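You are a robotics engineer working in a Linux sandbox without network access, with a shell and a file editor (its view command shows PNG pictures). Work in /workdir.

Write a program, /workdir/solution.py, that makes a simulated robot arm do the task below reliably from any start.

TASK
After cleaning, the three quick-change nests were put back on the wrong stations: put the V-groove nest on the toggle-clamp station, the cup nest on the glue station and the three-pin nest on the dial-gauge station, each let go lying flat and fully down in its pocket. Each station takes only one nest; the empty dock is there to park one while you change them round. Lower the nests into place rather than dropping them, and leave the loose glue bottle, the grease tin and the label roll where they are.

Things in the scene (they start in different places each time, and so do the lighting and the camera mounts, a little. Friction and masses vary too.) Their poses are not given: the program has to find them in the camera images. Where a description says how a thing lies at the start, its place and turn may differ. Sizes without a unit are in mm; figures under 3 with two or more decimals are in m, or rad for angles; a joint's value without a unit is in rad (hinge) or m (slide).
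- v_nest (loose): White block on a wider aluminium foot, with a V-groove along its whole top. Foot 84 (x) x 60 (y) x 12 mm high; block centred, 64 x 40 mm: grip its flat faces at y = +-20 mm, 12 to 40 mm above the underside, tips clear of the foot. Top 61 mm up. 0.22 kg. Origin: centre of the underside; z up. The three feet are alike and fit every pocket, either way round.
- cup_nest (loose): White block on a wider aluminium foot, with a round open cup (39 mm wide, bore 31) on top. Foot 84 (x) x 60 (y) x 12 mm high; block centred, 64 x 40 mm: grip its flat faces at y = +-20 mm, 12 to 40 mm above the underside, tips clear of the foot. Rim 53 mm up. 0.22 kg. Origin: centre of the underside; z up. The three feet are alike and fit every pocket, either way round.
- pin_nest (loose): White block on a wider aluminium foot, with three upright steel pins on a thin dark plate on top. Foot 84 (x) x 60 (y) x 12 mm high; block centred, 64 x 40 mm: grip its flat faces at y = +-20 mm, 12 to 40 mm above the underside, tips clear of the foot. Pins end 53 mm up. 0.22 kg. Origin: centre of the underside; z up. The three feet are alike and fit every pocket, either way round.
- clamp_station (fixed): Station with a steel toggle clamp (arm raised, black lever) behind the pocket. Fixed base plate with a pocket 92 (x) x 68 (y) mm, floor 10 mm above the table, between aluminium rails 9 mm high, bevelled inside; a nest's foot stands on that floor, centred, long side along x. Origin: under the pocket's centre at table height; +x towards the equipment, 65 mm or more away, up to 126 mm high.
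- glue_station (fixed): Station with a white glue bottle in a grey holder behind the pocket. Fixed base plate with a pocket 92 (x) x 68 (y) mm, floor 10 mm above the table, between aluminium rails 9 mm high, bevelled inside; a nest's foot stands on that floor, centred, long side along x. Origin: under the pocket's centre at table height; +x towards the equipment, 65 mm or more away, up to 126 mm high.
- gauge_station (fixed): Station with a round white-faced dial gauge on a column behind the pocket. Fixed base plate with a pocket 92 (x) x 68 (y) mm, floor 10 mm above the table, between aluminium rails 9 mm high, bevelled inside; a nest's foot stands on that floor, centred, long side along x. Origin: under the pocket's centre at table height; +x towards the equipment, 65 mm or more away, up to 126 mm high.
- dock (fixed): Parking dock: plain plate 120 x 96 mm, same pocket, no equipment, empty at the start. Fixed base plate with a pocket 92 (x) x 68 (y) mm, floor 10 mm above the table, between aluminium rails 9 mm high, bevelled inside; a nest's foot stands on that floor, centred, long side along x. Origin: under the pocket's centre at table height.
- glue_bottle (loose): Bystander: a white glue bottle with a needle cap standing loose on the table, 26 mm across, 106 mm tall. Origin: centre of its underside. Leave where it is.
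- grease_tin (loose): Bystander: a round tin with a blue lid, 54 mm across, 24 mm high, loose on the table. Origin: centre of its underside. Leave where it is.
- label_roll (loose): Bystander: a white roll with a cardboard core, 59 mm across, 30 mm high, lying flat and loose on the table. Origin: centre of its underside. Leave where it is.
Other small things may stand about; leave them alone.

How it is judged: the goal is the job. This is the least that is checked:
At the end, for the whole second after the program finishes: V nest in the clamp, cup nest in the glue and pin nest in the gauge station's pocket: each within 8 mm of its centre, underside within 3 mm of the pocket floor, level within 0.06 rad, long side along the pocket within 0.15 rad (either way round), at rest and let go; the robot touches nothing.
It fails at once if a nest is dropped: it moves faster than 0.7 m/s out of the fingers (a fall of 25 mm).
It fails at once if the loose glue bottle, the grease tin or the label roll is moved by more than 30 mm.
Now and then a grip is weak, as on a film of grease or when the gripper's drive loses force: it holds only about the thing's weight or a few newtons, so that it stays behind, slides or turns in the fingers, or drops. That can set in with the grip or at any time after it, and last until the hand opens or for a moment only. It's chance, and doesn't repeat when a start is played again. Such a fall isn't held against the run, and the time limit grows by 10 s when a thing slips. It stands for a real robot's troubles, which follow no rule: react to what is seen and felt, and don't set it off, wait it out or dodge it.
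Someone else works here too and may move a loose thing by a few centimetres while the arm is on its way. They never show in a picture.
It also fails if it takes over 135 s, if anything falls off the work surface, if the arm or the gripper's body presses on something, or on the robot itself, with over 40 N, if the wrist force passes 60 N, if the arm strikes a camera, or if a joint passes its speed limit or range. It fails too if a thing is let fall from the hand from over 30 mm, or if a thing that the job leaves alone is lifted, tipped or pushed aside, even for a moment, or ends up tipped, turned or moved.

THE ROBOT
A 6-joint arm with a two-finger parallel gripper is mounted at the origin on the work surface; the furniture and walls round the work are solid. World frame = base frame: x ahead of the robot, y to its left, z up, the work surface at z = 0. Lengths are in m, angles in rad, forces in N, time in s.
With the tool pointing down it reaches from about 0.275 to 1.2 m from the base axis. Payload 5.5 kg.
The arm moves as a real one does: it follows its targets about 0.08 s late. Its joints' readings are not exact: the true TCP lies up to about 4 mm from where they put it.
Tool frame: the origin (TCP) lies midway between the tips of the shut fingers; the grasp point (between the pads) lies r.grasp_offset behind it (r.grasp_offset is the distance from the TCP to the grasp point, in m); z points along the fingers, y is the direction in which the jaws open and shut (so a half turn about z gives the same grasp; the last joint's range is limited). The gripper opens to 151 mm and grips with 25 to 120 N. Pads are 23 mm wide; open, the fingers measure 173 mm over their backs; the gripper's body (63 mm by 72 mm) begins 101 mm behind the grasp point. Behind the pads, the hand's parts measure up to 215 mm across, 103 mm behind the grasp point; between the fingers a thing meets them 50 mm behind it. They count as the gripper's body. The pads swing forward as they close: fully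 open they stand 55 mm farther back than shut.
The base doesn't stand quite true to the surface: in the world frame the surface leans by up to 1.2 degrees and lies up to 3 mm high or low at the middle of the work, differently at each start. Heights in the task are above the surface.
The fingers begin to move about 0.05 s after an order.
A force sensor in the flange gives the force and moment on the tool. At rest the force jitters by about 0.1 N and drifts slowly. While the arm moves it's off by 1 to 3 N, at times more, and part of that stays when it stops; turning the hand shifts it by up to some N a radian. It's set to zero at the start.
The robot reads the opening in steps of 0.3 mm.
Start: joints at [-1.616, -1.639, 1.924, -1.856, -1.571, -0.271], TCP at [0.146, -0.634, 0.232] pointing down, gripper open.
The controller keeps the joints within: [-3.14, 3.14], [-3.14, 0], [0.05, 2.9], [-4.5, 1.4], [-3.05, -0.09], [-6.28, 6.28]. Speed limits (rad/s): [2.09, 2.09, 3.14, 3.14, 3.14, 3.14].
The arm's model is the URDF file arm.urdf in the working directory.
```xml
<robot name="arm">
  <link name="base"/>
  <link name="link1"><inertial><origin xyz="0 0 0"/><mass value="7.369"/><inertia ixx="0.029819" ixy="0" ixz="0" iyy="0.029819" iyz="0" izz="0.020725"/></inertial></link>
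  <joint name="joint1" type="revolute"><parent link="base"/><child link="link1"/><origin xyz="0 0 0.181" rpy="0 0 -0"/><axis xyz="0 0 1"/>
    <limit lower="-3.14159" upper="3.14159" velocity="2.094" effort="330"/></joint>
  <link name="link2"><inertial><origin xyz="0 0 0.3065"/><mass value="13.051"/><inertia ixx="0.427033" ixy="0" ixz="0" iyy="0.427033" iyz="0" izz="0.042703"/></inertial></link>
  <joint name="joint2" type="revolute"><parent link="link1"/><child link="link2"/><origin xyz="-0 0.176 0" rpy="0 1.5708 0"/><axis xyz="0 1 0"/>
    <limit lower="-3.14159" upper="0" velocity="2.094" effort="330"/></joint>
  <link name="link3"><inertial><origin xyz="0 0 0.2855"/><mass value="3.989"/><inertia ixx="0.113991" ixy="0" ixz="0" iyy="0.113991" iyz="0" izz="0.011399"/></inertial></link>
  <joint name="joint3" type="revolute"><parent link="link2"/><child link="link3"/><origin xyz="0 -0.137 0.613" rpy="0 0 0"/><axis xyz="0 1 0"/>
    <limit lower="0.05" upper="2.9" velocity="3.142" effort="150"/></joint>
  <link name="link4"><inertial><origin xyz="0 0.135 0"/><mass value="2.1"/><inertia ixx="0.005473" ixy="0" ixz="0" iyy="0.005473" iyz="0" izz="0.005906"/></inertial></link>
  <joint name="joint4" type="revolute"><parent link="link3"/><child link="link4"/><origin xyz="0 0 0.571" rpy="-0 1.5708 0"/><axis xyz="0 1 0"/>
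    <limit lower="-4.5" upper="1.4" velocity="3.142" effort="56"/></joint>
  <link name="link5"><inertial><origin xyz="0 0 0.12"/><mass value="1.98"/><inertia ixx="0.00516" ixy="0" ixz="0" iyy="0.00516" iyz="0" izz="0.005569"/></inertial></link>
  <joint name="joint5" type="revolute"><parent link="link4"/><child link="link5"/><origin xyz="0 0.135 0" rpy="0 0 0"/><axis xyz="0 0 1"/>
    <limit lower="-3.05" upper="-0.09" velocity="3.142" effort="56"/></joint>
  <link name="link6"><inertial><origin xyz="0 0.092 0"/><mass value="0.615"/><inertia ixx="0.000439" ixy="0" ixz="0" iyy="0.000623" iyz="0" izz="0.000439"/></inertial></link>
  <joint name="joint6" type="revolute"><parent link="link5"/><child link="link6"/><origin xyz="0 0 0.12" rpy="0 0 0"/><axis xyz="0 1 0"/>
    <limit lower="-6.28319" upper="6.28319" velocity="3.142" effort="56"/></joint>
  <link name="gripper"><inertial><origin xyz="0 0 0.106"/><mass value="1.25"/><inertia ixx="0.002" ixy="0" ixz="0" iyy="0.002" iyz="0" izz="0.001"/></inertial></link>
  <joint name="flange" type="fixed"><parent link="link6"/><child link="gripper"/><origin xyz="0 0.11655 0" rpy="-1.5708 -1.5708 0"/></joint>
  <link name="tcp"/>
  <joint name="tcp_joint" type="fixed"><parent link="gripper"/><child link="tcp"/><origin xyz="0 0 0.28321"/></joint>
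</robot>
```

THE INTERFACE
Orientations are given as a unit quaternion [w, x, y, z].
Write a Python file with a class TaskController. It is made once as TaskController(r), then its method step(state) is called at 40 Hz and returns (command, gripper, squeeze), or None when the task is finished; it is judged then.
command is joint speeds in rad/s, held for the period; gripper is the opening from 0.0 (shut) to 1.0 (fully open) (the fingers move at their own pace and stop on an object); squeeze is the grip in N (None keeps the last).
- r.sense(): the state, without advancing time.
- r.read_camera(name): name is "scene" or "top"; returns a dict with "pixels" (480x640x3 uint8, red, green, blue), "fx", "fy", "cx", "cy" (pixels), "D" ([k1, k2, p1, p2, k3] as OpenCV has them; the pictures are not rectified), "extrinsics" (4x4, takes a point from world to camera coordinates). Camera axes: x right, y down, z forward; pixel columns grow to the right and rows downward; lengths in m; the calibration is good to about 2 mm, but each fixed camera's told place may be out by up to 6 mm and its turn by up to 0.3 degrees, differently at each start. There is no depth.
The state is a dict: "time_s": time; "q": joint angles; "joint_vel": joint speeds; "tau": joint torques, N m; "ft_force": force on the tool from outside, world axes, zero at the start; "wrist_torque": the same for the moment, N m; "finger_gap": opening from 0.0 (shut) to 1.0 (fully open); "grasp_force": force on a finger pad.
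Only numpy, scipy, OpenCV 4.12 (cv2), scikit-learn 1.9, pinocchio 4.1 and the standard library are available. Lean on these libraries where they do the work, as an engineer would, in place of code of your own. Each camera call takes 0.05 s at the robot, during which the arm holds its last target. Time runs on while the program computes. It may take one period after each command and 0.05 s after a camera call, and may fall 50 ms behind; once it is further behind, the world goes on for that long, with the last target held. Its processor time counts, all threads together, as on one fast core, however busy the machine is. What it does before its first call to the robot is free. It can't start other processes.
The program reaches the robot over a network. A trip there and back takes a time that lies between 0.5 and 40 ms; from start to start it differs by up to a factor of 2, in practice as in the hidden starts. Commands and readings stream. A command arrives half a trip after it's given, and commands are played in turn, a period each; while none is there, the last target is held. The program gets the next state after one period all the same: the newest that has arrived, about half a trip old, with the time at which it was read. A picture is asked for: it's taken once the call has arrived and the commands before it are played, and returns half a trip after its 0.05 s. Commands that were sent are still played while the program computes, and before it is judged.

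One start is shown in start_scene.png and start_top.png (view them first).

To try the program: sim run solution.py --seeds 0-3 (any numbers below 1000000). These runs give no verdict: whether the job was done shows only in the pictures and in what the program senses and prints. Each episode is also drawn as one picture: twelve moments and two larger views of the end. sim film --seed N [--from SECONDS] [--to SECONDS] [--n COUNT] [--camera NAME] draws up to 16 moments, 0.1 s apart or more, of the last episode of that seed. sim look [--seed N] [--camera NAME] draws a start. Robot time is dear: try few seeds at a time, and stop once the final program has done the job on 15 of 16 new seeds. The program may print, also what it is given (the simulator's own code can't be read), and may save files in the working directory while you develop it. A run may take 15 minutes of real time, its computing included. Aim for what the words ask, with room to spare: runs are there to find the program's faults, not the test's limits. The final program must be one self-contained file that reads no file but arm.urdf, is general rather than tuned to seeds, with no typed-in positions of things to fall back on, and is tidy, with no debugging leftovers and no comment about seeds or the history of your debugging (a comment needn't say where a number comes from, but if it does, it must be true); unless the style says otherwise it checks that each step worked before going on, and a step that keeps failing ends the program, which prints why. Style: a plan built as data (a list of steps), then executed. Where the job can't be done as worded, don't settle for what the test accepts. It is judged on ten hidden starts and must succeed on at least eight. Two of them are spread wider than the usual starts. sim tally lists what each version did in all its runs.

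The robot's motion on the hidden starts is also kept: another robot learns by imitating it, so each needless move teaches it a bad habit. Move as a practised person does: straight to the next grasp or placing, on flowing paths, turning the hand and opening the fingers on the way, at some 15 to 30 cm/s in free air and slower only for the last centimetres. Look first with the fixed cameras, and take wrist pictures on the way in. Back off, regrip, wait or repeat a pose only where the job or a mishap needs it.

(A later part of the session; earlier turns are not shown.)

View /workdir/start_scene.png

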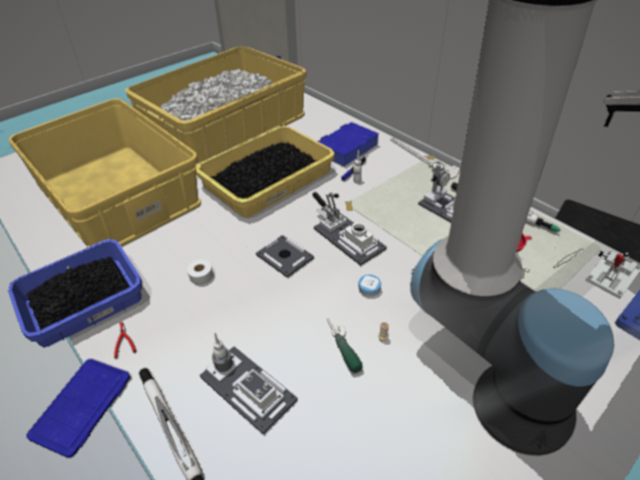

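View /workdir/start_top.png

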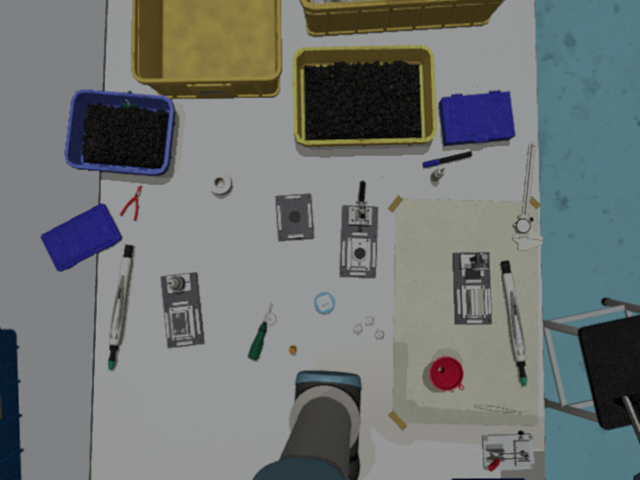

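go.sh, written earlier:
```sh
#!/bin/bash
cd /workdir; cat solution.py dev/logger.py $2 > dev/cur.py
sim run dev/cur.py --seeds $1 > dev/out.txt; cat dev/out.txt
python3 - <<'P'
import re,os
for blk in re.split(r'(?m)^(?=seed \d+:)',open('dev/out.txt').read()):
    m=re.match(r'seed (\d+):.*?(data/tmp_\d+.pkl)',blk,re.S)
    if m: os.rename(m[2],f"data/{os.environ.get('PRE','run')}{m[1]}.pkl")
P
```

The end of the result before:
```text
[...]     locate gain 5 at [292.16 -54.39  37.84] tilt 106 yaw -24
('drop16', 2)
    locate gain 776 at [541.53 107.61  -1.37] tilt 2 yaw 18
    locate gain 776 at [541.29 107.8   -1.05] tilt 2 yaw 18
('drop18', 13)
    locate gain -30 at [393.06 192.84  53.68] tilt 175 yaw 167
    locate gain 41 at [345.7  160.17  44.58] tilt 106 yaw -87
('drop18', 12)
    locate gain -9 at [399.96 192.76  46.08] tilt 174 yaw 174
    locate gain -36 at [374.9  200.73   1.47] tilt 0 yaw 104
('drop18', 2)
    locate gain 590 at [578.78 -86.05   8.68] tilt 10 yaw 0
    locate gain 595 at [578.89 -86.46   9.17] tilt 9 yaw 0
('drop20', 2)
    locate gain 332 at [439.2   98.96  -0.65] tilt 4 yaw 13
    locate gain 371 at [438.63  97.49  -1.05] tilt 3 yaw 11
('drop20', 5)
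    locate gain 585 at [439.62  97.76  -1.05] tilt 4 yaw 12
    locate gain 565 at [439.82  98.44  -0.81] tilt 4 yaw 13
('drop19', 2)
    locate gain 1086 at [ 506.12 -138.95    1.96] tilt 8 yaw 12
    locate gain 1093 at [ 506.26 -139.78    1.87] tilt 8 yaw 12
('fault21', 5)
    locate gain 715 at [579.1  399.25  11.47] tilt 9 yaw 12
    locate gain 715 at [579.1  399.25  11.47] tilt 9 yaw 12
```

```bash
cd /workdir; PYTHONPATH=dev python3 - <<'E'
from ed import *
between("def gain(patches","\n\nLEAST_GAIN",'''def gain(patches, body):
    """How much better the patches are explained with the body, leaving out clutter that was there before."""
    total = 0.0
    for patch in patches:
        without = patch.misfit([])
        counted = patch.change > 0.5 * np.abs(without) - 0.02
        total += cost(without[counted]) - cost(patch.misfit([body])[counted])
    return total
''')
done()
E
sed -i "s/C=\[('drop17',2.*/C=[0,/" dev/loc3.py; OMP_NUM_THREADS=1 python3 dev/loc3.py
```

```text
('drop16', -1)
    locate gain 405 at [503.76 202.39  45.38] tilt 169 yaw 105
    locate gain 402 at [504.25 202.05  44.83] tilt 168 yaw 106
('drop16', 2)
    locate gain 889 at [541.18 108.21  -1.19] tilt 1 yaw 18
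    locate gain 885 at [541.34 107.92  -1.07] tilt 2 yaw 18
('drop18', 13)
    locate gain 85 at [372.71 191.95   6.17] tilt 11 yaw 102
    locate gain 375 at [342.9  163.42  50.97] tilt 106 yaw -86
('drop18', 12)
    locate gain 69 at [399.96 192.76  46.08] tilt 174 yaw 174
    locate gain 41 at [374.9  200.73   1.47] tilt 0 yaw 104
('drop18', 2)
    locate gain 696 at [578.78 -86.05   8.68] tilt 10 yaw 0
    locate gain 704 at [578.89 -86.46   9.17] tilt 9 yaw 0
('drop20', 2)
    locate gain 529 at [442.39  96.66  -1.84] tilt 7 yaw 14
    locate gain 533 at [443.75  97.16  -1.44] tilt 9 yaw 15
('drop20', 5)
    locate gain 741 at [439.62  97.76  -1.05] tilt 4 yaw 12
    locate gain 730 at [439.82  98.44  -0.81] tilt 4 yaw 13
('drop19', 2)
    locate gain 1214 at [ 506.12 -138.95    1.96] tilt 8 yaw 12
    locate gain 1210 at [ 506.32 -138.74    1.88] tilt 9 yaw 13
('fault21', 5)
    locate gain 1116 at [579.1  399.25  11.47] tilt 9 yaw 12
    locate gain 514 at [588.39 395.81   1.07] tilt 8 yaw 15
```

```bash
cd /workdir; PYTHONPATH=dev python3 - <<'E'
from ed import *
between("    def locate(self","    def report",'''    def best_fits(self, pictures, name, places, probes, rounds):
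        """The poses that a nest settles into from the given ones, each with its gain, best first."""
        others = [place for other, place in self.scenery(name) if other in GOAL]
        fitted = []
        for place in places:
            patches = self.patches(pictures, name, place)
            if patches and all(np.linalg.norm(apply(place - other, NEST_MIDDLE)) > 0.03 for other in others):
                place = finish(fit(patches, (name, place), probes if len(patches) > 1 else FLAT, rounds))
                fitted.append((gain(patches, (name, place)), place))
        return sorted(fitted, key=lambda option: -option[0]) or [(-np.inf, self.where(name))]

    def locate(self, pictures, name, radius):
        """Search for a lost nest round the place where it was last known to be; False if it isn't there."""
        for picture, backdrop in zip(pictures, self.backdrops):
            picture.compare(backdrop)
        centre = self.survey.on_table(self.where(name))[:3, 3]
        seats = [self.survey.fixture(fixture) @ SEAT for fixture in FIXTURES]
        options = [seat for seat in seats if np.linalg.norm(seat[:3, 3] - centre) < radius]
        options += likely_poses(pictures, name, centre, radius, self.scenery(name), 7)
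        options = [place for _, place in self.best_fits(pictures, name, options, FREE, 3)[:4]]
        score, place = self.best_fits(pictures, name, options, FREE, 5)[0]
        for _ in range(2):      # a fit can stick at the wrong distance along the slanting camera's line of sight
            sight = unit(place[:3, 3] - self.survey.cameras["scene"].position)
            options = [pose(sight * along) @ place for along in (-0.012, 0, 0.012)]
            score, place = self.best_fits(pictures, name, options, FREE, 6)[0]
        if tilt(place) < 0.25:  # shadows can make a nest that stands flat on the table look tilted
            flat_score, flat = self.best_fits(pictures, name, [self.survey.on_table(place)], FLAT, 5)[0]
            if flat_score > 0.85 * score:
                place = flat
        self.report(name, [(score, place)], [])
        if score > LEAST_GAIN:
            self.note(name, place, "seen")
        return score > LEAST_GAIN

''')
between("    def table_height","    def fixture(self",'''    def on_table(self, place):
        """The pose flat on the table below the given one."""
        local = np.linalg.inv(self.table()) @ place
        return self.table() @ pose((*local[:2, 3], 0), (0, 0, heading(local)))

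''')
rep("max(self.bench.survey.table_height(place[:3, 3]) for place in (start, end))","max(self.bench.survey.on_table(place)[2, 3] for place in (start, end))")
rep("self.bench.survey.table_height(start[:3, 3])","self.bench.survey.on_table(start)[2, 3]")
done()
E
OMP_NUM_THREADS=1 python3 dev/loc3.py
python3 - <<'E'
s=open('/workdir/dev/faults.py').read()
s=s.replace("if s.n<0: s.n=int(s.bench.where('v_nest')[0,3]*1000)%2*4","if s.n<0: s.n=0 if step.nest=='v_nest' else 4")
s=s.replace("['raily','turn','high','missy','high','railx','missx','turn']","['high','railx','missy','missx','missy','missx','high','railx']")
open('/workdir/dev/faults.py','w').write(s)
E
PRE=fault dev/go.sh 22-23 dev/faults.py | grep -v "plan: \|drawn"
```

```text
('drop16', -1)
    locate gain 420 at [503.19 202.93  46.01] tilt 168 yaw 105
    locate gain 371 at [503.34 202.39  46.64] tilt 169 yaw 106
('drop16', 2)
    locate gain 888 at [539.94 109.25   0.56] tilt 0 yaw 18
    locate gain 886 at [539.96 109.2    0.56] tilt 0 yaw 18
('drop18', 13)
    locate gain 83 at [372.32 192.83   8.63] tilt 12 yaw 102
    locate gain 370 at [341.44 165.14  54.17] tilt 106 yaw -86
('drop18', 12)
    locate gain 98 at [404.28 190.7   37.94] tilt 171 yaw 176
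    locate gain 48 at [374.94 200.76   1.47] tilt 0 yaw 103
('drop18', 2)
    locate gain 703 at [578.8  -86.52   9.18] tilt 9 yaw 0
    locate gain 707 at [578.74 -86.32   9.05] tilt 9 yaw 0
('drop20', 2)
    locate gain 535 at [436.95  98.12  -1.42] tilt 1 yaw 12
    locate gain 502 at [437.41  98.38  -1.41] tilt 1 yaw 13
('drop20', 5)
    locate gain 681 at [436.9   98.04  -1.43] tilt 1 yaw 12
    locate gain 703 at [437.06  98.01  -1.4 ] tilt 1 yaw 12
('drop19', 2)
    locate gain 1222 at [ 506.29 -139.05    1.9 ] tilt 8 yaw 12
    locate gain 1222 at [ 505.99 -139.45    2.09] tilt 8 yaw 11
('fault21', 5)
    locate gain 1080 at [579.19 399.7   11.18] tilt 9 yaw 12
    locate gain 554 at [603.18 392.04 -18.94] tilt 9 yaw 15
seed 22: ran (41.51 s, 2.58 s of it while the program computed)
  peaks (forces smoothed over 0.04 s; joint_speed as a share of its limit): {'wrist_N': 43.66, 'joint_speed': 0.5}
  printed:
      INJECT missy pick pin_nest
    3.7 s, pick pin_nest: the fingers met something on the way down
        locate gain 1376 at [ 633.9 -127.3    9.8] tilt 1 yaw -16
      11.8 place pin_nest dock h=0.4 slack=False xy=[-0.1  0.2] grip=[-0.7  0.  16.6]
      INJECT missx pick cup_nest
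      18.4 place cup_nest glue_station h=8.0 slack=False xy=[ 0.4 -0.1] grip=[ 0.   0.  15.4]
      INJECT high pick v_nest
      24.6 place v_nest clamp_station h=25.8 slack=True xy=[ 0.7 -0.3] grip=[ 0.   0.  15.4]
      INJECT railx pick pin_nest
    24.9 s, pick pin_nest: a nest is not where it should be
        locate gain 1547 at [ 610.6 -119.7   14.3] tilt 9 yaw 167
      31.4 place cup_nest glue_station h=-0.2 slack=False xy=[-0.2 -0. ] grip=[-0.2  0.  15.6]
      38.8 place pin_nest gauge_station h=-1.2 slack=False xy=[-0.3 -0.1] grip=[ 0.1  0.  15.7]
    done: each nest is seated on its station
    data/tmp_1799223218248.pkl {'pin_nest': 'gau [0.5 0.7]', 'cup_nest': 'glu [0.6 0.6]', 'v_nest': 'cla [-0.1  0.3]'}
seed 23: ran (41.48 s, 2.38 s of it while the program computed)
  peaks (forces smoothed over 0.04 s; joint_speed as a share of its limit): {'wrist_N': 54.58, 'joint_speed': 0.36}
  printed:
      INJECT high pick v_nest
      6.6 place v_nest dock h=27.6 slack=True xy=[ 0.5 -0.5] grip=[ 0.   0.  15.4]
      INJECT railx pick pin_nest
      13.5 place pin_nest gauge_station h=8.1 slack=False xy=[-8.7 -0.3] grip=[ 0.6  0.  14.9]
      INJECT missy pick cup_nest
    15.8 s, pick cup_nest: the fingers met something on the way down
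        locate gain 1735 at [507.3 -89.   13.2] tilt 1 yaw -12
      24.2 place cup_nest glue_station h=1.8 slack=False xy=[-0.2 -0.1] grip=[ 0.1  0.  15.3]
      INJECT missx pick v_nest
    24.6 s, pick v_nest: a nest is not where it should be
        locate gain 1435 at [ 414.3 -373.2   19.2] tilt 7 yaw -9
      32.1 place pin_nest gauge_station h=2.8 slack=False xy=[-0.2  0.1] grip=[-0.6  0.  15.5]
      38.8 place v_nest clamp_station h=0.3 slack=False xy=[-0.2 -0. ] grip=[ 0.2  0.  15.7]
    done: each nest is seated on its station
    data/tmp_1799223229789.pkl {'v_nest': 'cla [ 2.4 -1.5]', 'cup_nest': 'glu [1.3 0.4]', 'pin_nest': 'gau [ 0.8 -0.5]'}
2 run
```

```bash
cd /workdir; python3 dev/peaks.py fault22 fault23; python3 dev/dump.py fault23 6.1 6.6 | cut -c1-50,70-
```

```text
fault22
   3.567 pick pi [ 1.  -1.   0.6] [ 0.02 -0.12 -0.05] 80.0 0.0 [ 639.8 -100.1   51.6] 43.6
   3.592 pick pi [ 0.7 -0.9  1. ] [-0.01 -0.1  -0.03] 80.0 0.0 [ 639.8 -100.2   49.7] 41.7
   3.617 pick pi [ 1.5 -0.8  0.6] [ 0.   -0.09 -0.04] 80.0 0.0 [ 639.8 -100.2   47.8] 39.9
   3.642 pick pi [ 0.9 -0.9  0.5] [ 0.01 -0.09 -0.03] 80.0 0.0 [ 639.8 -100.2   46. ] 38.0
   3.667 pick pi [ 1.2 -1.4  0.4] [-0.01 -0.12 -0.05] 80.0 0.0 [ 639.9 -100.2   44.1] 36.1
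   3.692 pick pi [ 0.9 -0.3  0.5] [-0.01 -0.07 -0.04] 80.0 0.4 [ 639.9 -100.2   42.3] 34.3
   3.717 pick pi [ 1.8 -0.8  9.2] [-0.47 -0.05  0.01] 80.0 5.3 [ 639.9 -100.3   40.5] 44.5
   3.742 find pi [-18.1   7.9  75.5] [ 0.14  7.74 -0.79] 80.0 42.2 [ 640.3 -100.6   39.1] 44.6
   3.767 find pi [-0.8  3.  32. ] [ 0.23  1.68 -0.24] 80.0 22.8 [ 641.4 -101.2   39.8] 44.8
   3.792 find pi [ 1.  -0.8 -2.4] [-0.05  0.03 -0.04] 80.0 0.0 [ 641.  -100.9   40.9] 45.3
   3.817 find pi [-0.2  0.3 -0.4] [ 0.09  0.09 -0.06] 80.0 0.0 [ 640.4 -100.5   42.2] 46.2
   3.842 find pi [-0.2 -0.7 -0.4] [ 0.02 -0.   -0.04] 80.0 0.0 [ 640.2 -100.3   43.4] 47.6
   3.867 find pi [ 0.9 -0.6  0.5] [-0.01 -0.07 -0.06] 80.0 0.0 [ 640.1 -100.3   44.4] 49.5
   3.892 find pi [ 1.1 -0.3 -1. ] [-0.02 -0.07 -0.05] 80.0 0.0 [ 640.  -100.3   45.3] 52.1
fault23
   15.667 pick cu [-3.4  3.  -0.7] [ 0.03 -0.05  0.13] 80.0 0.0 [509.2 -60.2  67.5] 58.4
   15.692 pick cu [-3.3  3.1 -0.8] [ 0.01 -0.06  0.14] 80.0 0.0 [509.3 -60.2  65.2] 56.6
   15.717 pick cu [-3.6  3.4 -0.2] [ 0.02 -0.05  0.13] 80.0 0.0 [509.3 -60.2  62.9] 54.7
   15.742 pick cu [-3.8  2.7  0.5] [ 0.01 -0.04  0.13] 80.0 0.0 [509.3 -60.2  60.8] 52.8
   15.767 pick cu [-3.2  3.1  0.1] [ 0.   -0.05  0.13] 80.0 0.0 [509.4 -60.2  58.9] 50.9
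   15.792 pick cu [-3.8  3.4  0.8] [ 0.01 -0.05  0.13] 80.0 0.0 [509.4 -60.3  57. ] 49.1
   15.817 pick cu [-19.4   8.4  60. ] [-1.34  6.17 -0.51] 80.0 34.8 [509.5 -60.3  55.2] 59.2
   15.842 find cu [-17.2  12.2  81.3] [-0.14  6.47 -0.56] 80.0 40.4 [510.6 -61.1  54.5] 59.3
   15.867 find cu [-4.2  6.2 39.3] [-0.28  1.63 -0.05] 80.0 21.0 [511.7 -61.8  55.2] 59.5
   15.892 find cu [-2.5  3.   0.3] [-0.05 -0.13  0.12] 80.0 0.0 [511.4 -61.5  56.3] 60.0
   15.917 find cu [-4.1  3.1  0.8] [0.11 0.14 0.12] 80.0 0.0 [510.5 -60.9  57.3] 60.9
   15.942 find cu [-3.3  3.1  0.7] [0.04 0.05 0.13] 80.0 0.0 [510.  -60.6  58.3] 62.3
   15.967 find cu [-3.2  3.   0.3] [ 0.02 -0.    0.12] 80.0 0.0 [509.9 -60.5  59.2] 64.2
   15.992 find cu [-3.1  3.3 -1.7] [-0.02 -0.03  0.12] 80.0 0.0 [509.7 -60.4  60. ] 66.8
6.117 place v [-4.4  2.4 -1.8] [ 0.02 -0.09  0.13]01.5  63.1] 58.6
6.142 place v [-4.6  2.3 -2.8] [-0.   -0.07  0.15]01.4  62. ] 57.5
6.167 place v [-4.7  2.2 -2.6] [ 0.01 -0.08  0.15]01.4  60.8] 56.3
6.192 place v [-4.5  2.3 -2.4] [-0.01 -0.1   0.17]01.4  59.7] 55.2
6.217 place v [-4.4  2.9 -2.7] [ 0.03 -0.08  0.1 ]01.4  58.6] 54.1
6.242 place v [-4.3  2.9 -2.6] [ 0.04 -0.09  0.11]01.4  57.5] 53.0
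6.267 place v [-4.7  3.  -2.3] [ 0.03 -0.08  0.13]01.4  56.4] 51.8
6.292 place v [-5.   3.4 -2.6] [ 0.02 -0.07  0.14]01.4  55.3] 50.7
6.317 place v [-3.6  2.6 -2.7] [ 0.01 -0.07  0.13]01.4  54.1] 49.6
6.342 place v [-8.2  3.  16.6] [0.19 1.04 0.12] 394  53. ] 52.0
6.367 place v [-15.2   3.7  46.8] [0.45 4.44 0.13]01.4  52.4] 52.3
6.392 place v [-11.1   3.3  39.2] [0.47 3.08 0.12]01.2  52.5] 52.6
6.417 place v [-7.6  3.1 19.6] [0.33 1.39 0.11] 392  52.8] 52.7
6.442 place v [-2.4  2.5  6.2] [ 0.06 -0.84  0.14]01.3  53. ] 52.7
6.467 place v [-3.4  2.2  3.4] [ 0.02 -0.49  0.15]01.3  53. ] 52.6
6.492 place v [-3.7  2.4  3.2] [ 0.02 -0.41  0.12]01.3  53.1] 52.5
6.517 place v [-3.3  2.   3.2] [ 0.01 -0.47  0.14]01.3  53.1] 52.4
6.542 place v [-3.3  2.2  4.2] [ 0.   -0.58  0.13]01.3  53. ] 52.3
6.567 place v [-3.5  2.3  6.3] [-0.01 -0.26  0.14]01.3  53. ] 52.3
6.592 place v [-4.9  1.8  8.6] [0.02 0.23 0.13] 393  53. ] 52.3
```

```bash
cd /workdir; PYTHONPATH=dev python3 - <<'E'
from ed import *
rep("0.075 + 5 * np.maximum(left - 0.035, 0)","0.058 + 6 * np.maximum(left - 0.035, 0)")
rep("0.012, 0.045) + 5 *","0.012, 0.040) + 6 *")
between("    def best_fits","    def locate",'''    def best_fits(self, pictures, name, places, probes, rounds):
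        """The poses that a nest settles into from the given ones, each with its gain, best first."""
        fitted = []
        for place in places:
            patches = self.patches(pictures, name, place)
            if patches:
                place = finish(fit(patches, (name, place), probes if len(patches) > 1 else FLAT, rounds))
                sunk = self.clearance(name, np.c_[apply(place, NEST_CORE), np.zeros(len(NEST_CORE))]) <= 0
                fitted.append((gain(patches, (name, place)) * (0.4 if sunk else 1.0), place))
        return sorted(fitted, key=lambda option: -option[0]) or [(-np.inf, self.where(name))]

''')
rep("NEST_MIDDLE = np.array([0, 0, 0.022])\n","NEST_MIDDLE = np.array([0, 0, 0.022])\nNEST_CORE = np.array([*product((-35, 0, 35), (-23, 0, 23), [6]), (0, 0, 33)]) * MM      # points well inside any nest\n")
rep("        self.report(name, [(score, place)], [])\n","")
rep("            self.report(name, score, patches)\n","")
rep("\n    def report(self, name, score, patches):\n        pass\n","")
rep("    def note_landing(self, step, height, force, carried):\n        pass\n\n","")
rep("        self.note_landing(step, height, slipped, self.carried(name))\n","")
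rep("height = yield from self.press_home","yield from self.press_home")
rep("        return heights[-1]\n","")
rep("        self.speeds = speeds\n","")
rep('''        speeds = next(self.script, None)
        if speeds is None:
            return None
        self.think(3)
        return speeds, self''','''        self.speeds = next(self.script, None)
        if self.speeds is None:
            return None
        self.think(3)
        return self.speeds, self''')
rep('''        for share in np.linspace(1, 0, 9)[1:]:
            self.q = self.q + share * self.speeds * DT
            yield share * self.speeds''','''        for speeds in np.linspace(self.speeds, np.zeros(6), 9)[1:]:
            self.q = self.q + speeds * DT
            yield speeds''')
rep("(216, 324), (0.15, -0.648)","(216, 360), (0.15, -0.72)")
rep("finder.candidates(top, 6)","finder.candidates(top, 7)")
rep('''        docks = [match(''','''        candidates = [place for place in candidates if Patch(top, ("dock", place)).seen > 0.5]
        if len(candidates) < len(FIXTURES):
            raise GiveUp("the dock and the three stations are not all in view")
        docks = [match(''')
rep('''        if min(max(docks), np.max(by_kind, 1).min()) < 0.2:
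            raise GiveUp("the dock and the three stations are not all to be seen")
''','')
rep("        self.backdrops = pictures ",'''        for fixture in FIXTURES:
            if not any((camera, fixture) in self.survey.sighted for camera in CAMERAS):
                raise GiveUp(f"the {fixture} cannot be made out in the pictures")
        self.backdrops = pictures ''')
rep("if patch.seen < 0.9:","if patch.seen < 0.85:")
rep("for name, offset in riders]) > 0.35:","for name, offset in riders]) > 0.28:")
rep("0.3 < x < 0.7 and abs(y) < 0.45","LEAST_REACH < x < 0.7 and abs(y) < 0.45")
done()
E
cat solution.py
```

```text
"""Change three quick-change nests round so that each sits on its own station.

Two fixed cameras find the stations and nests by matching drawings of their
shapes to the pictures; the arm's blue caps tie the cameras to the arm.  The job
is planned as a list of steps, and each step is checked by feel or by sight.
"""
from collections import Counter, deque
from dataclasses import dataclass
from itertools import permutations, product

import cv2
import numpy as np
import pinocchio as pin
from scipy import fft
from scipy.ndimage import map_coordinates, uniform_filter1d
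from scipy.optimize import linear_sum_assignment

cv2.setNumThreads(1)

DT = 0.025
MM = 0.001
CAMERAS = ("top", "scene")
GOAL = {"v_nest": "clamp_station", "cup_nest": "glue_station", "pin_nest": "gauge_station"}
FIXTURES = (*GOAL.values(), "dock")


class Mishap(Exception):
    """A step did not work; the job is planned anew."""


class GiveUp(Exception):
    """The job cannot be finished."""


def pose(position=(0, 0, 0), turn=(0, 0, 0)):
    """4x4 pose from a position and a rotation vector."""
    matrix = np.eye(4)
    matrix[:3, :3] = pin.exp3(np.asarray(turn, float))
    matrix[:3, 3] = position
    return matrix


def difference(start, end):
    """Shift and rotation vector, in world axes, from one pose to another."""
    return np.r_[end[:3, 3] - start[:3, 3], pin.log3(end[:3, :3] @ start[:3, :3].T)]


def displaced(start, change):
    """The reverse of difference()."""
    end = pose(turn=change[3:]) @ start
    end[:3, 3] = start[:3, 3] + change[:3]
    return end


def apply(matrix, points):
    return np.asarray(points) @ matrix[:3, :3].T + matrix[:3, 3]


def heading(matrix):
    return np.arctan2(matrix[1, 0], matrix[0, 0])


def tilt(matrix):
    return np.arccos(np.clip(matrix[2, 2], -1, 1))


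def lean(hand):
    return np.pi - tilt(hand)


def unit(vector):
    return vector / np.maximum(np.linalg.norm(vector, axis=-1, keepdims=True), 1e-12)


def finish(job):
    """Run a generator to its end and return its result."""
    try:
        while True:
            next(job)
    except StopIteration as end:
        return end.value


SEAT = pose((0, 0, 0.010))          # a nest in its pocket, in the fixture's frame
HALF_TURN = pose(turn=(0, 0, np.pi))
NEST_MIDDLE = np.array([0, 0, 0.022])
NEST_CORE = np.array([*product((-35, 0, 35), (-23, 0, 23), [6]), (0, 0, 33)]) * MM      # points well inside any nest


# ------------------------------------------------- shapes, in mm, as they look in the pictures

LIGHT, STEEL, GREY, DARK, BLACK = 1.0, 0.78, 0.45, 0.30, 0.07
SPOT_SIDES = 12


def ring(radius, count):
    angles = np.arange(count) * 2 * np.pi / count
    return radius * np.c_[np.cos(angles), np.sin(angles), np.zeros(count)]


def rectangle(xs, ys, z):
    return np.array([[xs[i], ys[j], z] for i, j in ((0, 0), (1, 0), (1, 1), (0, 1))], float)


def box(xs, ys, zs, tone, top_xs=None, top_ys=None):
    return rectangle(xs, ys, zs[0]), rectangle(top_xs or xs, top_ys or ys, zs[1]), tone


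def rod(start, end, radius, tone, end_radius=None, sides=6):
    axis = unit(np.subtract(end, start, dtype=float))
    turn = pin.Quaternion.FromTwoVectors(np.array([0.0, 0.0, 1.0]), axis).matrix()
    return ring(radius, sides) @ turn.T + start, ring(end_radius or radius, sides) @ turn.T + end, tone


def tube(inner, outer, zs, tone, sides=8):
    inside, outside = ring(inner, sides), ring(outer, sides)
    pieces = [np.array([inside[i - 1], outside[i - 1], outside[i], inside[i]]) for i in range(sides)]
    return [(piece + (0, 0, zs[0]), piece + (0, 0, zs[1]), tone) for piece in pieces]


def spot(x, y, z, radius, tone=BLACK):
    return None, ring(radius, SPOT_SIDES) + (x, y, z), tone


class Shape:
    """The faces of a stack of convex parts, each given as (bottom, top, tone)."""

    def __init__(self, parts):
        faces = []
        for bottom, top, tone in parts:
            outlines = [top]
            if bottom is not None:
                outlines += [np.array([bottom[i - 1], bottom[i], top[i], top[i - 1]]) for i in range(len(top))]
                outlines.append(bottom[::-1])
            whole = np.vstack(outlines)
            faces += [(outline, whole.mean(0), whole[:, 2].min(), bottom is not None, tone) for outline in outlines]
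        outlines, centres, levels, solid, tones = zip(*faces)
        self.points = np.vstack(outlines) * MM
        self.ends = np.cumsum([len(outline) for outline in outlines])
        self.starts = np.r_[0, self.ends[:-1]]
        self.normals = unit(np.array([np.cross(o[1] - o[0], o[2] - o[1]) for o in outlines]))
        self.centres, self.levels = np.array(centres) * MM, np.array(levels) * MM
        self.solid, self.tones = np.array(solid), np.array(tones)
        wholes = [np.vstack([bottom, top]) * MM for bottom, top, _ in parts if bottom is not None]
        self.lows, self.highs = np.array([w.min(0) for w in wholes]), np.array([w.max(0) for w in wholes])

    def distances(self, points):
        """From each point, in the shape's frame, to the nearest of the parts' bounding boxes."""
        points = points[:, None]
        return np.linalg.norm(points - np.clip(points, self.lows, self.highs), axis=2).min(1)


def plate(far_end):
    rail = 1.1 * LIGHT
    return [box((-59.3, far_end), (-47, 47), (0, 10), DARK), spot(0, 0, 10, 16),
            box((47.5, 54.7), (-20, 20), (10, 18), rail, top_xs=(49, 54.7)),
            box((-54.7, -47.5), (-20, 20), (10, 18), rail, top_xs=(-54.7, -49)),
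            box((-32, 32), (35.2, 42.8), (10, 18), rail, top_ys=(36.6, 42.8)),
            box((-32, 32), (-42.8, -35.2), (10, 18), rail, top_ys=(-42.8, -36.6))]


STATION = plate(126.7)
NEST = [box((-41.4, 41.4), (-29.4, 29.4), (0, 12), LIGHT), box((-31.6, 31.6), (-19.6, 19.6), (12, 40), LIGHT),
        *(spot(x, y, 12, 2.1) for x in (-37.5, 37.5) for y in (-22, 22))]
SHAPES = {name: Shape(parts) for name, parts in {
    "v_nest": NEST + [box((-31.6, 31.6), (4, 19.6), (40, 61), LIGHT, top_ys=(14, 19.6)),
                      box((-31.6, 31.6), (-19.6, -4), (40, 61), LIGHT, top_ys=(-19.6, -14))],
    "cup_nest": NEST + tube(16, 20, (40, 53), LIGHT) + [
        spot(0, 0, 40, 15.5), spot(25.6, 0, 40, 2.1), spot(-25.6, 0, 40, 2.1)],
    "pin_nest": NEST + [box((-27, 27), (-15.8, 15.8), (40, 40.5), DARK)] + [
        rod((x, y, 46), (x, y, 53), 6.7, 0.9, 3.2) for x, y in ((19.6, 0), (-18, 10), (-18, -10))],
    "dock": plate(59.3),
    "any_station": STATION,
    "clamp_station": STATION + [
        box((77.5, 122), (-30, 30), (10, 24.5), LIGHT), box((91, 124.5), (-12.5, 12.5), (24.5, 60), STEEL),
        rod((134, 0, 53), (180, 0, 70), 7.3, BLACK), rod((97, 0, 55), (100, 0, 114), 8, STEEL),
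        *(spot(x, y, 24.5, 3) for x in (87, 114) for y in (-20, 20))],
    "glue_station": STATION + [
        box((82, 125), (-30, 30), (10, 14), LIGHT), rod((104, 0, 18), (104, 0, 46), 19, GREY, sides=10),
        rod((104, 0, 46), (104, 0, 72), 13, LIGHT, sides=10), rod((104, 0, 72), (104, 0, 84), 8, LIGHT, 5)],
    "gauge_station": STATION + [
        box((90.5, 121), (-33, 33), (10, 27), LIGHT), rod((110.5, 0, 27), (110.5, 0, 120), 6.6, 0.9),
        box((65.5, 86), (20, 28), (10, 16.5), LIGHT), box((65.5, 86), (-28, -20), (10, 16.5), LIGHT),
        box((97.5, 109), (-10, 24), (84, 97), GREY), rod((82, 0, 85), (95.5, 0, 85), 23, STEEL, sides=10)],
}.items()}


# ------------------------------------------------- the arm

# Capsules that cover the arm: (joint whose frame they are in, from, to, radius).
ARM_CAPSULES = [(1, (0, 0, -0.18), (0, 0, 0.03), 0.09), (2, (0, -0.17, 0), (0, 0.03, 0), 0.082),
                (2, (0, 0, 0), (0, 0, 0.613), 0.06), (2, (0, 0.03, 0.613), (0, -0.15, 0.613), 0.068),
                (3, (0, 0, 0), (0, 0, 0.571), 0.046), (4, (0, -0.02, 0), (0, 0.135, 0), 0.05),
                (5, (0, 0, -0.025), (0, 0, 0.12), 0.05), (6, (0, -0.025, 0), (0, 0.25, 0), 0.048)]
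FULL_GAP = 0.151
PAD_WIDTH = 0.023
FINGER_LINK = 0.0793    # radius of the pads' swing that puts them 55 mm back at the full gap


def cap_rings(*rings):
    """Points on rings about z, each (radius, height, rise towards +y) in mm."""
    circle = ring(1, 72)
    return np.vstack([radius * circle + np.outer(height + rise * circle[:, 1], (0, 0, 1))
                      for radius, height, rise in rings]) * MM


# The blue caps on the shoulder and the wrist: joint, pose in its frame, outline.
CAPS = [(1, pose((0, 0.0006, 0)),
         cap_rings((75.5, 52.3, 27.5), (71.5, 79.2, 11.9), (68.3, 84.1, 10.2))),
        (5, pose((0.0005, 0, 0.1196), (np.pi / 2, 0, 0)),
         cap_rings((46.3, 29.0, -18.5), (43.5, 47.5, -6.9), (38.9, 52.2, -4.8)))]
# This arm's true joint angles minus its readings, fitted to pictures of the caps and of placed nests.
JOINT_ERROR = np.array([2.3, 0.7, 1.3, -5.6, 4.6, -5.0]) * 1e-3


def pad_setback(gap):
    return FINGER_LINK - np.sqrt(FINGER_LINK ** 2 - (gap / 2) ** 2)


class Arm:
    def __init__(self):
        self.model = pin.buildModelFromUrdf("arm.urdf")
        self.data = self.model.createData()
        self.tcp = self.model.getFrameId("tcp")

    def hand(self, q):
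        pin.framesForwardKinematics(self.model, self.data, q)
        return self.data.oMf[self.tcp].homogeneous

    def link(self, q, joint):
        pin.forwardKinematics(self.model, self.data, q)
        return self.data.oMi[joint].homogeneous

    def solve(self, target, q):
        """Joint angles near q that put the hand at the target."""
        for _ in range(30):
            error = difference(self.hand(q), target)
            if np.abs(error).max() < 1e-6:
                break
            jacobian = pin.computeFrameJacobian(self.model, self.data, q, self.tcp, pin.LOCAL_WORLD_ALIGNED)
            change = np.linalg.solve(jacobian, error)
            q = q + change * min(1.0, 0.3 / np.abs(change).max())
        return q

    def allows(self, q, target):
        """Whether the joint angles reach the target, well inside their ranges."""
        return (np.abs(difference(self.hand(q), target)).max() < 1e-4
                and np.all((q > self.model.lowerPositionLimit + 0.3) & (q < self.model.upperPositionLimit - 0.3)))

    def balls(self, q, gap, first_joint=1):
        """Rows (x, y, z, radius) of balls that cover the arm from a joint on, and the fingers."""
        capsules = [(apply(self.link(q, joint), [a, b]), radius)
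                    for joint, a, b, radius in ARM_CAPSULES if joint >= first_joint]
        hand, back = self.hand(q), pad_setback(gap)
        for side in (-1, 1):
            tip, knuckle = (0, side * (gap / 2 + 0.004), -back - 0.011), (0, side * (gap / 2 + 0.016), -back - 0.06)
            capsules += [(apply(hand, [tip, knuckle]), 0.012),
                         (apply(hand, [knuckle, (0, side * 0.025, -0.13)]), 0.022)]
        rows = []
        for (a, b), radius in capsules:
            count = int(2 * np.linalg.norm(b - a) / radius) + 2
            rows.append(np.c_[a + np.outer(np.arange(count) / (count - 1), b - a), np.full(count, radius)])
        return np.vstack(rows)


# ------------------------------------------------- matching drawings to pictures

class Camera:
    def __init__(self, name, reading):
        self.name = name
        self.focal = np.array([reading["fx"], reading["fy"]])
        self.centre = np.array([reading["cx"], reading["cy"]])
        self.distortion = np.asarray(reading["D"], float)
        self.size = reading["pixels"].shape[:2]
        self.told = self.pose = np.linalg.inv(reading["extrinsics"])
        self.light = USUAL_LIGHT

    @property
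    def position(self):
        return self.pose[:3, 3]

    def project(self, points, place=None):
        place = self.pose if place is None else place
        local = (points - place[:3, 3]) @ place[:3, :3]
        flat = local[..., :2] / local[..., 2:]
        k1, k2, p1, p2, k3 = self.distortion
        r2 = np.minimum((flat ** 2).sum(-1, keepdims=True), 2.0)
        flat = flat * (1 + r2 * (k1 + r2 * (k2 + r2 * k3)) + 2 * (flat @ (p2, p1))[..., None]) + r2 * (p2, p1)
        return flat * self.focal + self.centre

    def unhidden(self, balls):
        """Mask of the pixels that the balls leave free."""
        mask = np.ones(self.size, np.uint8)
        local = (balls[:, :3] - self.position) @ self.pose[:3, :3]
        ahead = local[:, 2] > 0.1
        local, balls = local[ahead], balls[ahead]
        radii = self.focal[0] * balls[:, 3] * np.linalg.norm(local, axis=1) / local[:, 2] ** 2 + 1
        for (u, v), radius in zip(self.project(balls[:, :3]), radii):
            cv2.circle(mask, (round(u), round(v)), round(radius), 0, -1)
        return mask > 0

    def clearance(self, point, balls):
        """How far the line of sight to a point passes from the balls, scaled to the point's distance."""
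        sight, offsets = point - self.position, balls[:, :3] - self.position
        share = np.clip(offsets @ sight / (sight @ sight), 0.05, 1)
        return ((np.linalg.norm(offsets - np.outer(share, sight), axis=1) - balls[:, 3]) / share).min()


class Picture:
    def __init__(self, camera, pixels, q, balls):
        self.camera, self.pixels, self.q = camera, pixels, q
        self.grey = cv2.cvtColor(pixels, cv2.COLOR_RGB2GRAY).astype(np.float32)
        self.free = camera.unhidden(balls)
        self.change = np.broadcast_to(np.inf, self.grey.shape)

    def compare(self, earlier):
        """Note how much each pixel's local contrast differs from that in an earlier picture."""
        self.change = np.where(earlier.free, np.abs(detail(self.grey) - detail(earlier.grey)), np.float32(1))


def detail(grey):
    """Local contrast, which is much the same in light and in shadow."""
    log = np.log(np.maximum(grey, 0) + 12)
    return log - cv2.GaussianBlur(log, (0, 0), 3.5)


SUPERSAMPLE = 3
LENS_BLUR = 0.75        # pixels
USUAL_LIGHT = np.array([0.6, 0.4, 0.0, 0.0, 0.0, 1.0], np.float32)
OUTLIER = 0.12          # local contrast beyond which a misfit counts less


def draw(camera, window, bodies):
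    """Layers of the (shape name, pose) bodies in a window (u, v, width, height) of a picture.

    The layers are tone, tone times the normal's z, x and y, cover and background;
    any lighting of the bodies is close to a weighted sum of them.
    """
    u, v, width, height = window
    faces = []
    for name, place in bodies:
        shape = SHAPES[name]
        eye = (camera.position - place[:3, 3]) @ place[:3, :3]
        shown = np.flatnonzero(((eye - shape.points[shape.starts]) * shape.normals).sum(1) > 0)
        corners = ((camera.project(apply(place, shape.points)) - (u, v) + 0.5) * SUPERSAMPLE - 0.5) * 16
        corners = np.round(corners).astype(np.int32)
        lift = 0.0 if name not in GOAL else SEAT[2, 3] if eye[2] > 0 else 0.080
        levels = np.round(lift + np.sign(eye[2]) * shape.levels[shown], 4)
        nearness = -np.linalg.norm(shape.centres[shown] - eye, axis=1)
        normals, tones = shape.normals[shown] @ place[:3, :3].T, shape.tones[shown, None]
< truncated lines 351-1052 >
...step] >= MOST_TRIES:
                        raise GiveUp(f"'{step}' failed {MOST_TRIES} times; last: {mishap}") from mishap
        except GiveUp as reason:
            print("giving up:", reason)

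    # Looking

    def take_pictures(self):
        pictures = []
        for name in CAMERAS:
            reading, state = self.robot.read_camera(name), self.robot.sense()
            if name not in self.cameras:
                self.cameras[name] = Camera(name, reading)
            q = np.array(state["q"])
            balls = self.arm.balls(q, min(state["finger_gap"], 1.0) * FULL_GAP)
            pictures.append(Picture(self.cameras[name], reading["pixels"], q, balls))
        return pictures

    def glance(self):
        """Take pictures now, and work through them a little in each period to come."""
        names = [name for name, nest in self.bench.nests.items() if nest.known]
        self.thoughts.append(self.bench.digest(self.take_pictures(), names))

    def think(self, rounds=np.inf):
        while self.thoughts and rounds > 0:
            rounds -= 1
            if next(self.thoughts[0], True):
                self.thoughts.popleft()

    # Moving

    @property
    def hand(self):
        """The commanded hand pose, by the joints' readings."""
        return self.arm.hand(self.q)

    def true_hand(self, q):
        return self.arm.hand(q + self.bench.survey.joint_error)

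    def by_readings(self, target):
        """The pose by the joints' readings at which the hand truly is at the target."""
        return self.arm.hand(self.arm.solve(target, self.q) - self.bench.survey.joint_error)

    def command(self, target):
        speeds = (self.arm.solve(target, self.q) - self.q) / DT
        speeds /= max(1.0, (np.abs(speeds) / (0.8 * self.arm.model.velocityLimit)).max())
        self.q = self.q + speeds * DT
        return speeds

    def hold(self, seconds):
        for _ in range(round(seconds / DT)):
            yield np.zeros(6)

    def brake(self):
        for speeds in np.linspace(self.speeds, np.zeros(6), 9)[1:]:
            self.q = self.q + speeds * DT
            yield speeds

    def steady_force(self):
        """The force sensor's reading a moment ago, as the zero for contact forces."""
        return np.mean(list(self.forces)[:8], 0)

    def route(self, start, end, clear_height, along_fingers):
        """The corners of the way up, across and down; a short step aside needs only a small lift."""
        change = difference(start, end)
        sideways, turning = np.linalg.norm(change[:2]), np.linalg.norm(change[3:])
        if sideways < 0.012 and turning < 0.2 and abs(change[2]) > 0.03:
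            return []
        level = clear_height + max(self.bench.survey.on_table(place)[2, 3] for place in (start, end))
        if sideways < 0.04 and turning < 0.3 and self.gap == 0:
            level = max(start[2, 3], end[2, 3]) + 0.04
        vias = [np.r_[start[:2, 3], max(level, start[2, 3])]]
        if along_fingers and lean(end) > 0.1:
            entry = end[:3, 3] - 0.06 * end[:3, 2]
            return vias + [np.r_[entry[:2], level], entry]
        return vias + [np.r_[end[:2, 3], level]] if end[2, 3] < level else vias

    def glide(self, aim, clear_height, speed_near_end=stopping, interrupt=lambda left: False, along_fingers=False):
        """Move to aim(), following changes of the aim; False if interrupt(way left) says stop."""
        start, end = self.hand, self.by_readings(aim())
        path = trajectory(start, self.route(start, end, clear_height, along_fingers), end, speed_near_end)
        run = np.cumsum(np.linalg.norm(np.diff(path[:, :3], axis=0), axis=1))
        correction = np.zeros(6)
        for change, gone in zip(path[1:], run):
            if interrupt(run[-1] - gone):
                return False
            if gone > 0.015:
                correction += 0.12 * (difference(end, self.by_readings(aim())) - correction)
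            yield self.command(displaced(start, change + correction))
        return True

    def give_way(self, force, sink):
        """One period's move: yield to a sideways force while going down at the given speed."""
        excess = np.linalg.norm(force[:2]) - 2.0 - 0.3 * max(force[2], 0)
        velocity = np.r_[unit(force[:2]) * np.clip(excess / 400, 0, 0.015), -np.clip(sink, -0.012, 0.015)]
        return self.command(displaced(self.hand, np.r_[velocity * DT, 0, 0, 0]))

    def ease(self, lift):
        """Give up the distance by which the target runs ahead of the hand, so that a contact stays light."""
        hand = self.arm.hand(np.array(self.state["q"]))
        return self.command(displaced(self.hand, np.r_[0, 0, hand[2, 3] - self.hand[2, 3] + lift, 0, 0, 0]))

    def nearer_way(self, aim, start):
        """Nothing or a half turn about z, whichever brings the aim's y axis nearer to that of the start."""
        return np.eye(4) if aim[:3, 1] @ start[:3, 1] > 0 else HALF_TURN

    # Gripping

    @property
    def opening(self):
        return self.state["finger_gap"] * FULL_GAP

    def holding(self):
        return abs(self.opening - self.transfer.grasp.width) < 0.006

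    def open_fingers(self):
        grasp = self.transfer.grasp
        self.gap = grasp.gap
        for _ in range(round(1.0 / DT)):
            if self.opening > grasp.width + 0.012:
                return
            yield np.zeros(6)
        raise GiveUp("the fingers do not open")

    def close_fingers(self):
        """Close briskly, then gently, with the hand yielding if the nest stands against a rail."""
        width = self.transfer.grasp.width
        self.gap = width + 0.010
        yield np.zeros(6)
        self.glance()
        zero = self.forces[-1]
        for _ in range(round(2.0 / DT)):
            force = self.forces[-1] - zero
            if self.opening < width - 0.010 or (self.gap == 0 and self.state["grasp_force"] > 0.7 * SQUEEZE):
                break
            if self.gap < width - 0.002:
                self.gap = 0.0
            elif self.opening < self.gap + 0.012 and np.linalg.norm(force[:2]) < TOUCH:
                self.gap -= 0.05 * DT
            yield self.give_way(force, min(TOUCH - force[2], 0) / 2200)
        self.gap = 0.0

    def choose_transfer(self, step):
        """The plain grasp for a seated nest; for a stray one, the grasp with most room at both ends of the move."""
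        nest, fixture = self.bench.where(step.nest), self.bench.survey.fixture(step.fixture)

        def in_nest(grasp):
            hand = grasp.hand(self.robot.grasp_offset)
            return hand @ self.nearer_way(nest @ hand, self.hand)

        if self.bench.nests[step.nest].seated:
            return Transfer(Grasp(), in_nest(Grasp()), SEAT @ self.nearer_way(fixture, nest))
        options = []
        for grasp, seat in product(STRAY_GRASPS, (SEAT, SEAT @ HALF_TURN)):
            hand = in_nest(grasp)
            ends = (nest @ hand, fixture @ seat @ hand)
            if max(map(lean, ends)) > MOST_LEAN or abs(ends[0][2, 1]) > 0.5:
                continue
            q, room = self.q, 0.008
            for end in ends:
                q = self.arm.solve(end, q)
                room = min([room if self.arm.allows(q, end) else -1.0]
                           + [self.bench.clearance(step.nest, self.arm.balls(q, gap, first_joint=2))
                              for gap in (grasp.width, grasp.gap)])
            awkward = (2 * abs(grasp.lean) + lean(ends[0]) + 2 * grasp.across_ends
                       + 0.3 * np.linalg.norm(difference(*ends)[3:]) + 6 * self.failed_grasps[step.nest, grasp.across_ends])
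            if room > -0.004:
                options.append((room - awkward * MM, Transfer(grasp, hand, seat)))
        if not options:
            self.barred.add((step.nest, step.fixture))
            raise Mishap(f"no grasp has room both here and at the {step.fixture}")
        return max(options, key=lambda option: option[0])[1]

    def grip(self, name):
        """The hand's pose in the frame of the held nest, which the jaws have centred and lined up."""
        hand = self.transfer.hand.copy()
        position = (np.linalg.inv(self.bench.where(name)) @ self.true_hand(self.transfer.q))[:3, 3]
        hand[:3, 3] = position - hand[:3, 1] * (position @ hand[:3, 1])
        return hand

    def carried(self, name):
        return self.true_hand(np.array(self.state["q"])) @ np.linalg.inv(self.grip(name))

    def feels_slip(self):
        return abs(self.state["grasp_force"] / SQUEEZE - 1.03) > 0.08 or self.opening < self.transfer.opening - 0.0008

    # The steps

    def pick(self, step):
        name, nests = step.nest, self.bench.nests
        self.transfer = transfer = self.choose_transfer(step)
        self.gap = transfer.grasp.gap

        def in_doubt():
            return any(nest.status == "lost" for nest in nests.values())

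        def interrupt(left):
            return in_doubt() or (left < 0.055 and np.linalg.norm(self.forces[-1] - self.steady_force()) > 1.5 * TOUCH)

        def failed(reason):
            nests[name].status = "lost"
            self.failed_grasps[name, transfer.grasp.across_ends] += not nests[name].seated
            return Mishap(reason)

        if not (yield from self.glide(lambda: self.bench.where(name) @ transfer.hand, CLEAR_HEIGHT, feeling,
                                      interrupt, along_fingers=True)):
            if in_doubt():
                yield from self.brake()
                raise Mishap("a nest is not where it should be")
            yield self.ease(0.004)
            raise failed("the fingers met something on the way down")
        self.think()
        nests[name].status = "held"
        yield from self.close_fingers()
        if not self.holding():
            yield from self.open_fingers()
            raise failed("the fingers did not close on the block")
        transfer.q, transfer.opening = np.array(self.state["q"]), self.opening

    def place(self, step):
        name, survey, seat = step.nest, self.bench.survey, self.transfer.seat
        slipped, rise = False, 0.0

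        def aim():
            return survey.fixture(step.fixture) @ pose((0, 0, rise - OVERTRAVEL)) @ seat @ self.grip(name)

        def interrupt(left):
            nonlocal slipped, rise
            lifted = self.carried(name)[2, 3] > self.bench.where(name)[2, 3] + 0.005
            slipped = slipped or (lifted and self.feels_slip())
            rise = MOST_SLIDE[name] - 0.015 if slipped and left > 0.18 else 0.0     # it may now hang lower
            push = np.linalg.norm(self.forces[-1] - self.steady_force())
            return not self.holding() or left < OVERTRAVEL + 0.003 or (left < 0.055 and push > 3.5 + 60 * left)

        hanging = TIP_HEIGHT + 0.03 * tilt(self.bench.where(name))
        yield from self.glide(aim, CLEAR_HEIGHT + hanging, lambda left: landing(left, MOST_SLIDE[name]), interrupt)
        if not self.holding():
            yield from self.lose(name)
        yield from self.press_home(name, survey.fixture(step.fixture) @ SEAT)
        self.gap = self.transfer.grasp.gap
        yield np.zeros(6)
        self.think()
        self.glance()
        self.bench.nests[name] = Nest(step.fixture, seat, "placed")
        yield from self.open_fingers()

    def lose(self, name):
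        """The fingers are empty: stop, and note where the nest left them."""
        left_at = self.carried(name)
        moved = left_at[:3, 3] - self.bench.where(name)[:3, 3]
        self.gap = self.transfer.grasp.gap
        yield from self.brake()
        if self.bench.nests[name].seated and np.linalg.norm(moved[:2]) < 0.004 and moved[2] < 0.07:
            self.bench.nests[name].status = "placed"
            yield from self.open_fingers()
            raise Mishap("the nest stayed behind")
        self.bench.note(name, left_at, "lost")
        raise Mishap("the nest slipped out of the fingers")

    def press_home(self, name, floor):
        """Lower by feel until the nest stands on the floor or goes no further."""
        zero, heights = self.steady_force(), deque(maxlen=10)
        for tick in range(round(8.0 / DT)):
            force = self.forces[-1] - zero
            heights.append((np.linalg.inv(floor) @ self.carried(name))[2, 3])
            stalled = len(heights) == heights.maxlen and heights[0] - heights[-1] < 0.0003
            down = heights[-1] < (0.003 if force[2] > TOUCH else -0.001 if force[2] > NEST_WEIGHT else -OVERTRAVEL)
            if down or (stalled and force[2] > TOUCH):
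                break
            if tick == 0 and force[2] > TOUCH / 2:
                yield self.ease(-0.001)
            else:
                yield self.give_way(force, 0.015 if force[2] < NEST_WEIGHT else (PRESS - force[2]) / 2200)

    def vantage(self, points, cameras_needed, margin):
        """Go up and the shortest way to a pose from which the arm hides none of the points."""
        start = self.hand
        level = pose(turn=(0, 0, np.arctan2(start[0, 1], -start[1, 1]))) @ pose(turn=(np.pi, 0, 0))
        height = max(start[2, 3], self.bench.survey.on_table(start)[2, 3] + CLEAR_HEIGHT)
        best = (-np.inf, start)
        for shift in VANTAGE_SHIFTS:
            x, y = start[:2, 3] + shift
            if any(shift) and not (LEAST_REACH < x < 0.7 and abs(y) < 0.45):
                continue
            target = displaced(level, np.r_[x, y, height, 0, 0, 0])
            balls = self.arm.balls(self.arm.solve(target, self.q), self.gap)
            room = min((sorted(camera.clearance(point, balls) for camera in self.cameras.values())[-cameras_needed]
                        for point in points), default=np.inf)
            best = max(best, (room, target), key=lambda option: option[0])
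            if room > margin:
                break
        if np.linalg.norm((best[1] - start)[:3, 3]) > 0.005:
            yield from self.glide(lambda: best[1], CLEAR_HEIGHT - 0.005)
        yield from self.hold(0.05)

    def find(self, step):
        name, bench = step.nest, self.bench
        self.think()
        last = bench.where(name)[:3, 3]
        yield from self.vantage([np.r_[last[:2], NEST_MIDDLE[2]]], 2, 0.12 + 0.07 * self.failures[step])
        pictures = self.take_pictures()
        if not (bench.locate(pictures, name, 0.12) or bench.locate(pictures, name, 0.25)):
            raise Mishap("the nest is nowhere to be seen")
        self.barred -= set(product([name], FIXTURES))

    def inspect(self, step):
        self.think()
        unseen = [apply(self.bench.where(name), NEST_MIDDLE) for name, nest in self.bench.nests.items()
                  if nest.status == "placed"]
        yield from self.vantage(unseen, 1, 0.05 + 0.05 * self.failures[step])
        self.glance()
        self.think()
        for name, nest in self.bench.nests.items():
            if not (nest.status == "seen" and nest.seated and nest.fixture == GOAL[name]):
                raise Mishap(f"{name} is not seen to be seated on the {GOAL[name]}")
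```

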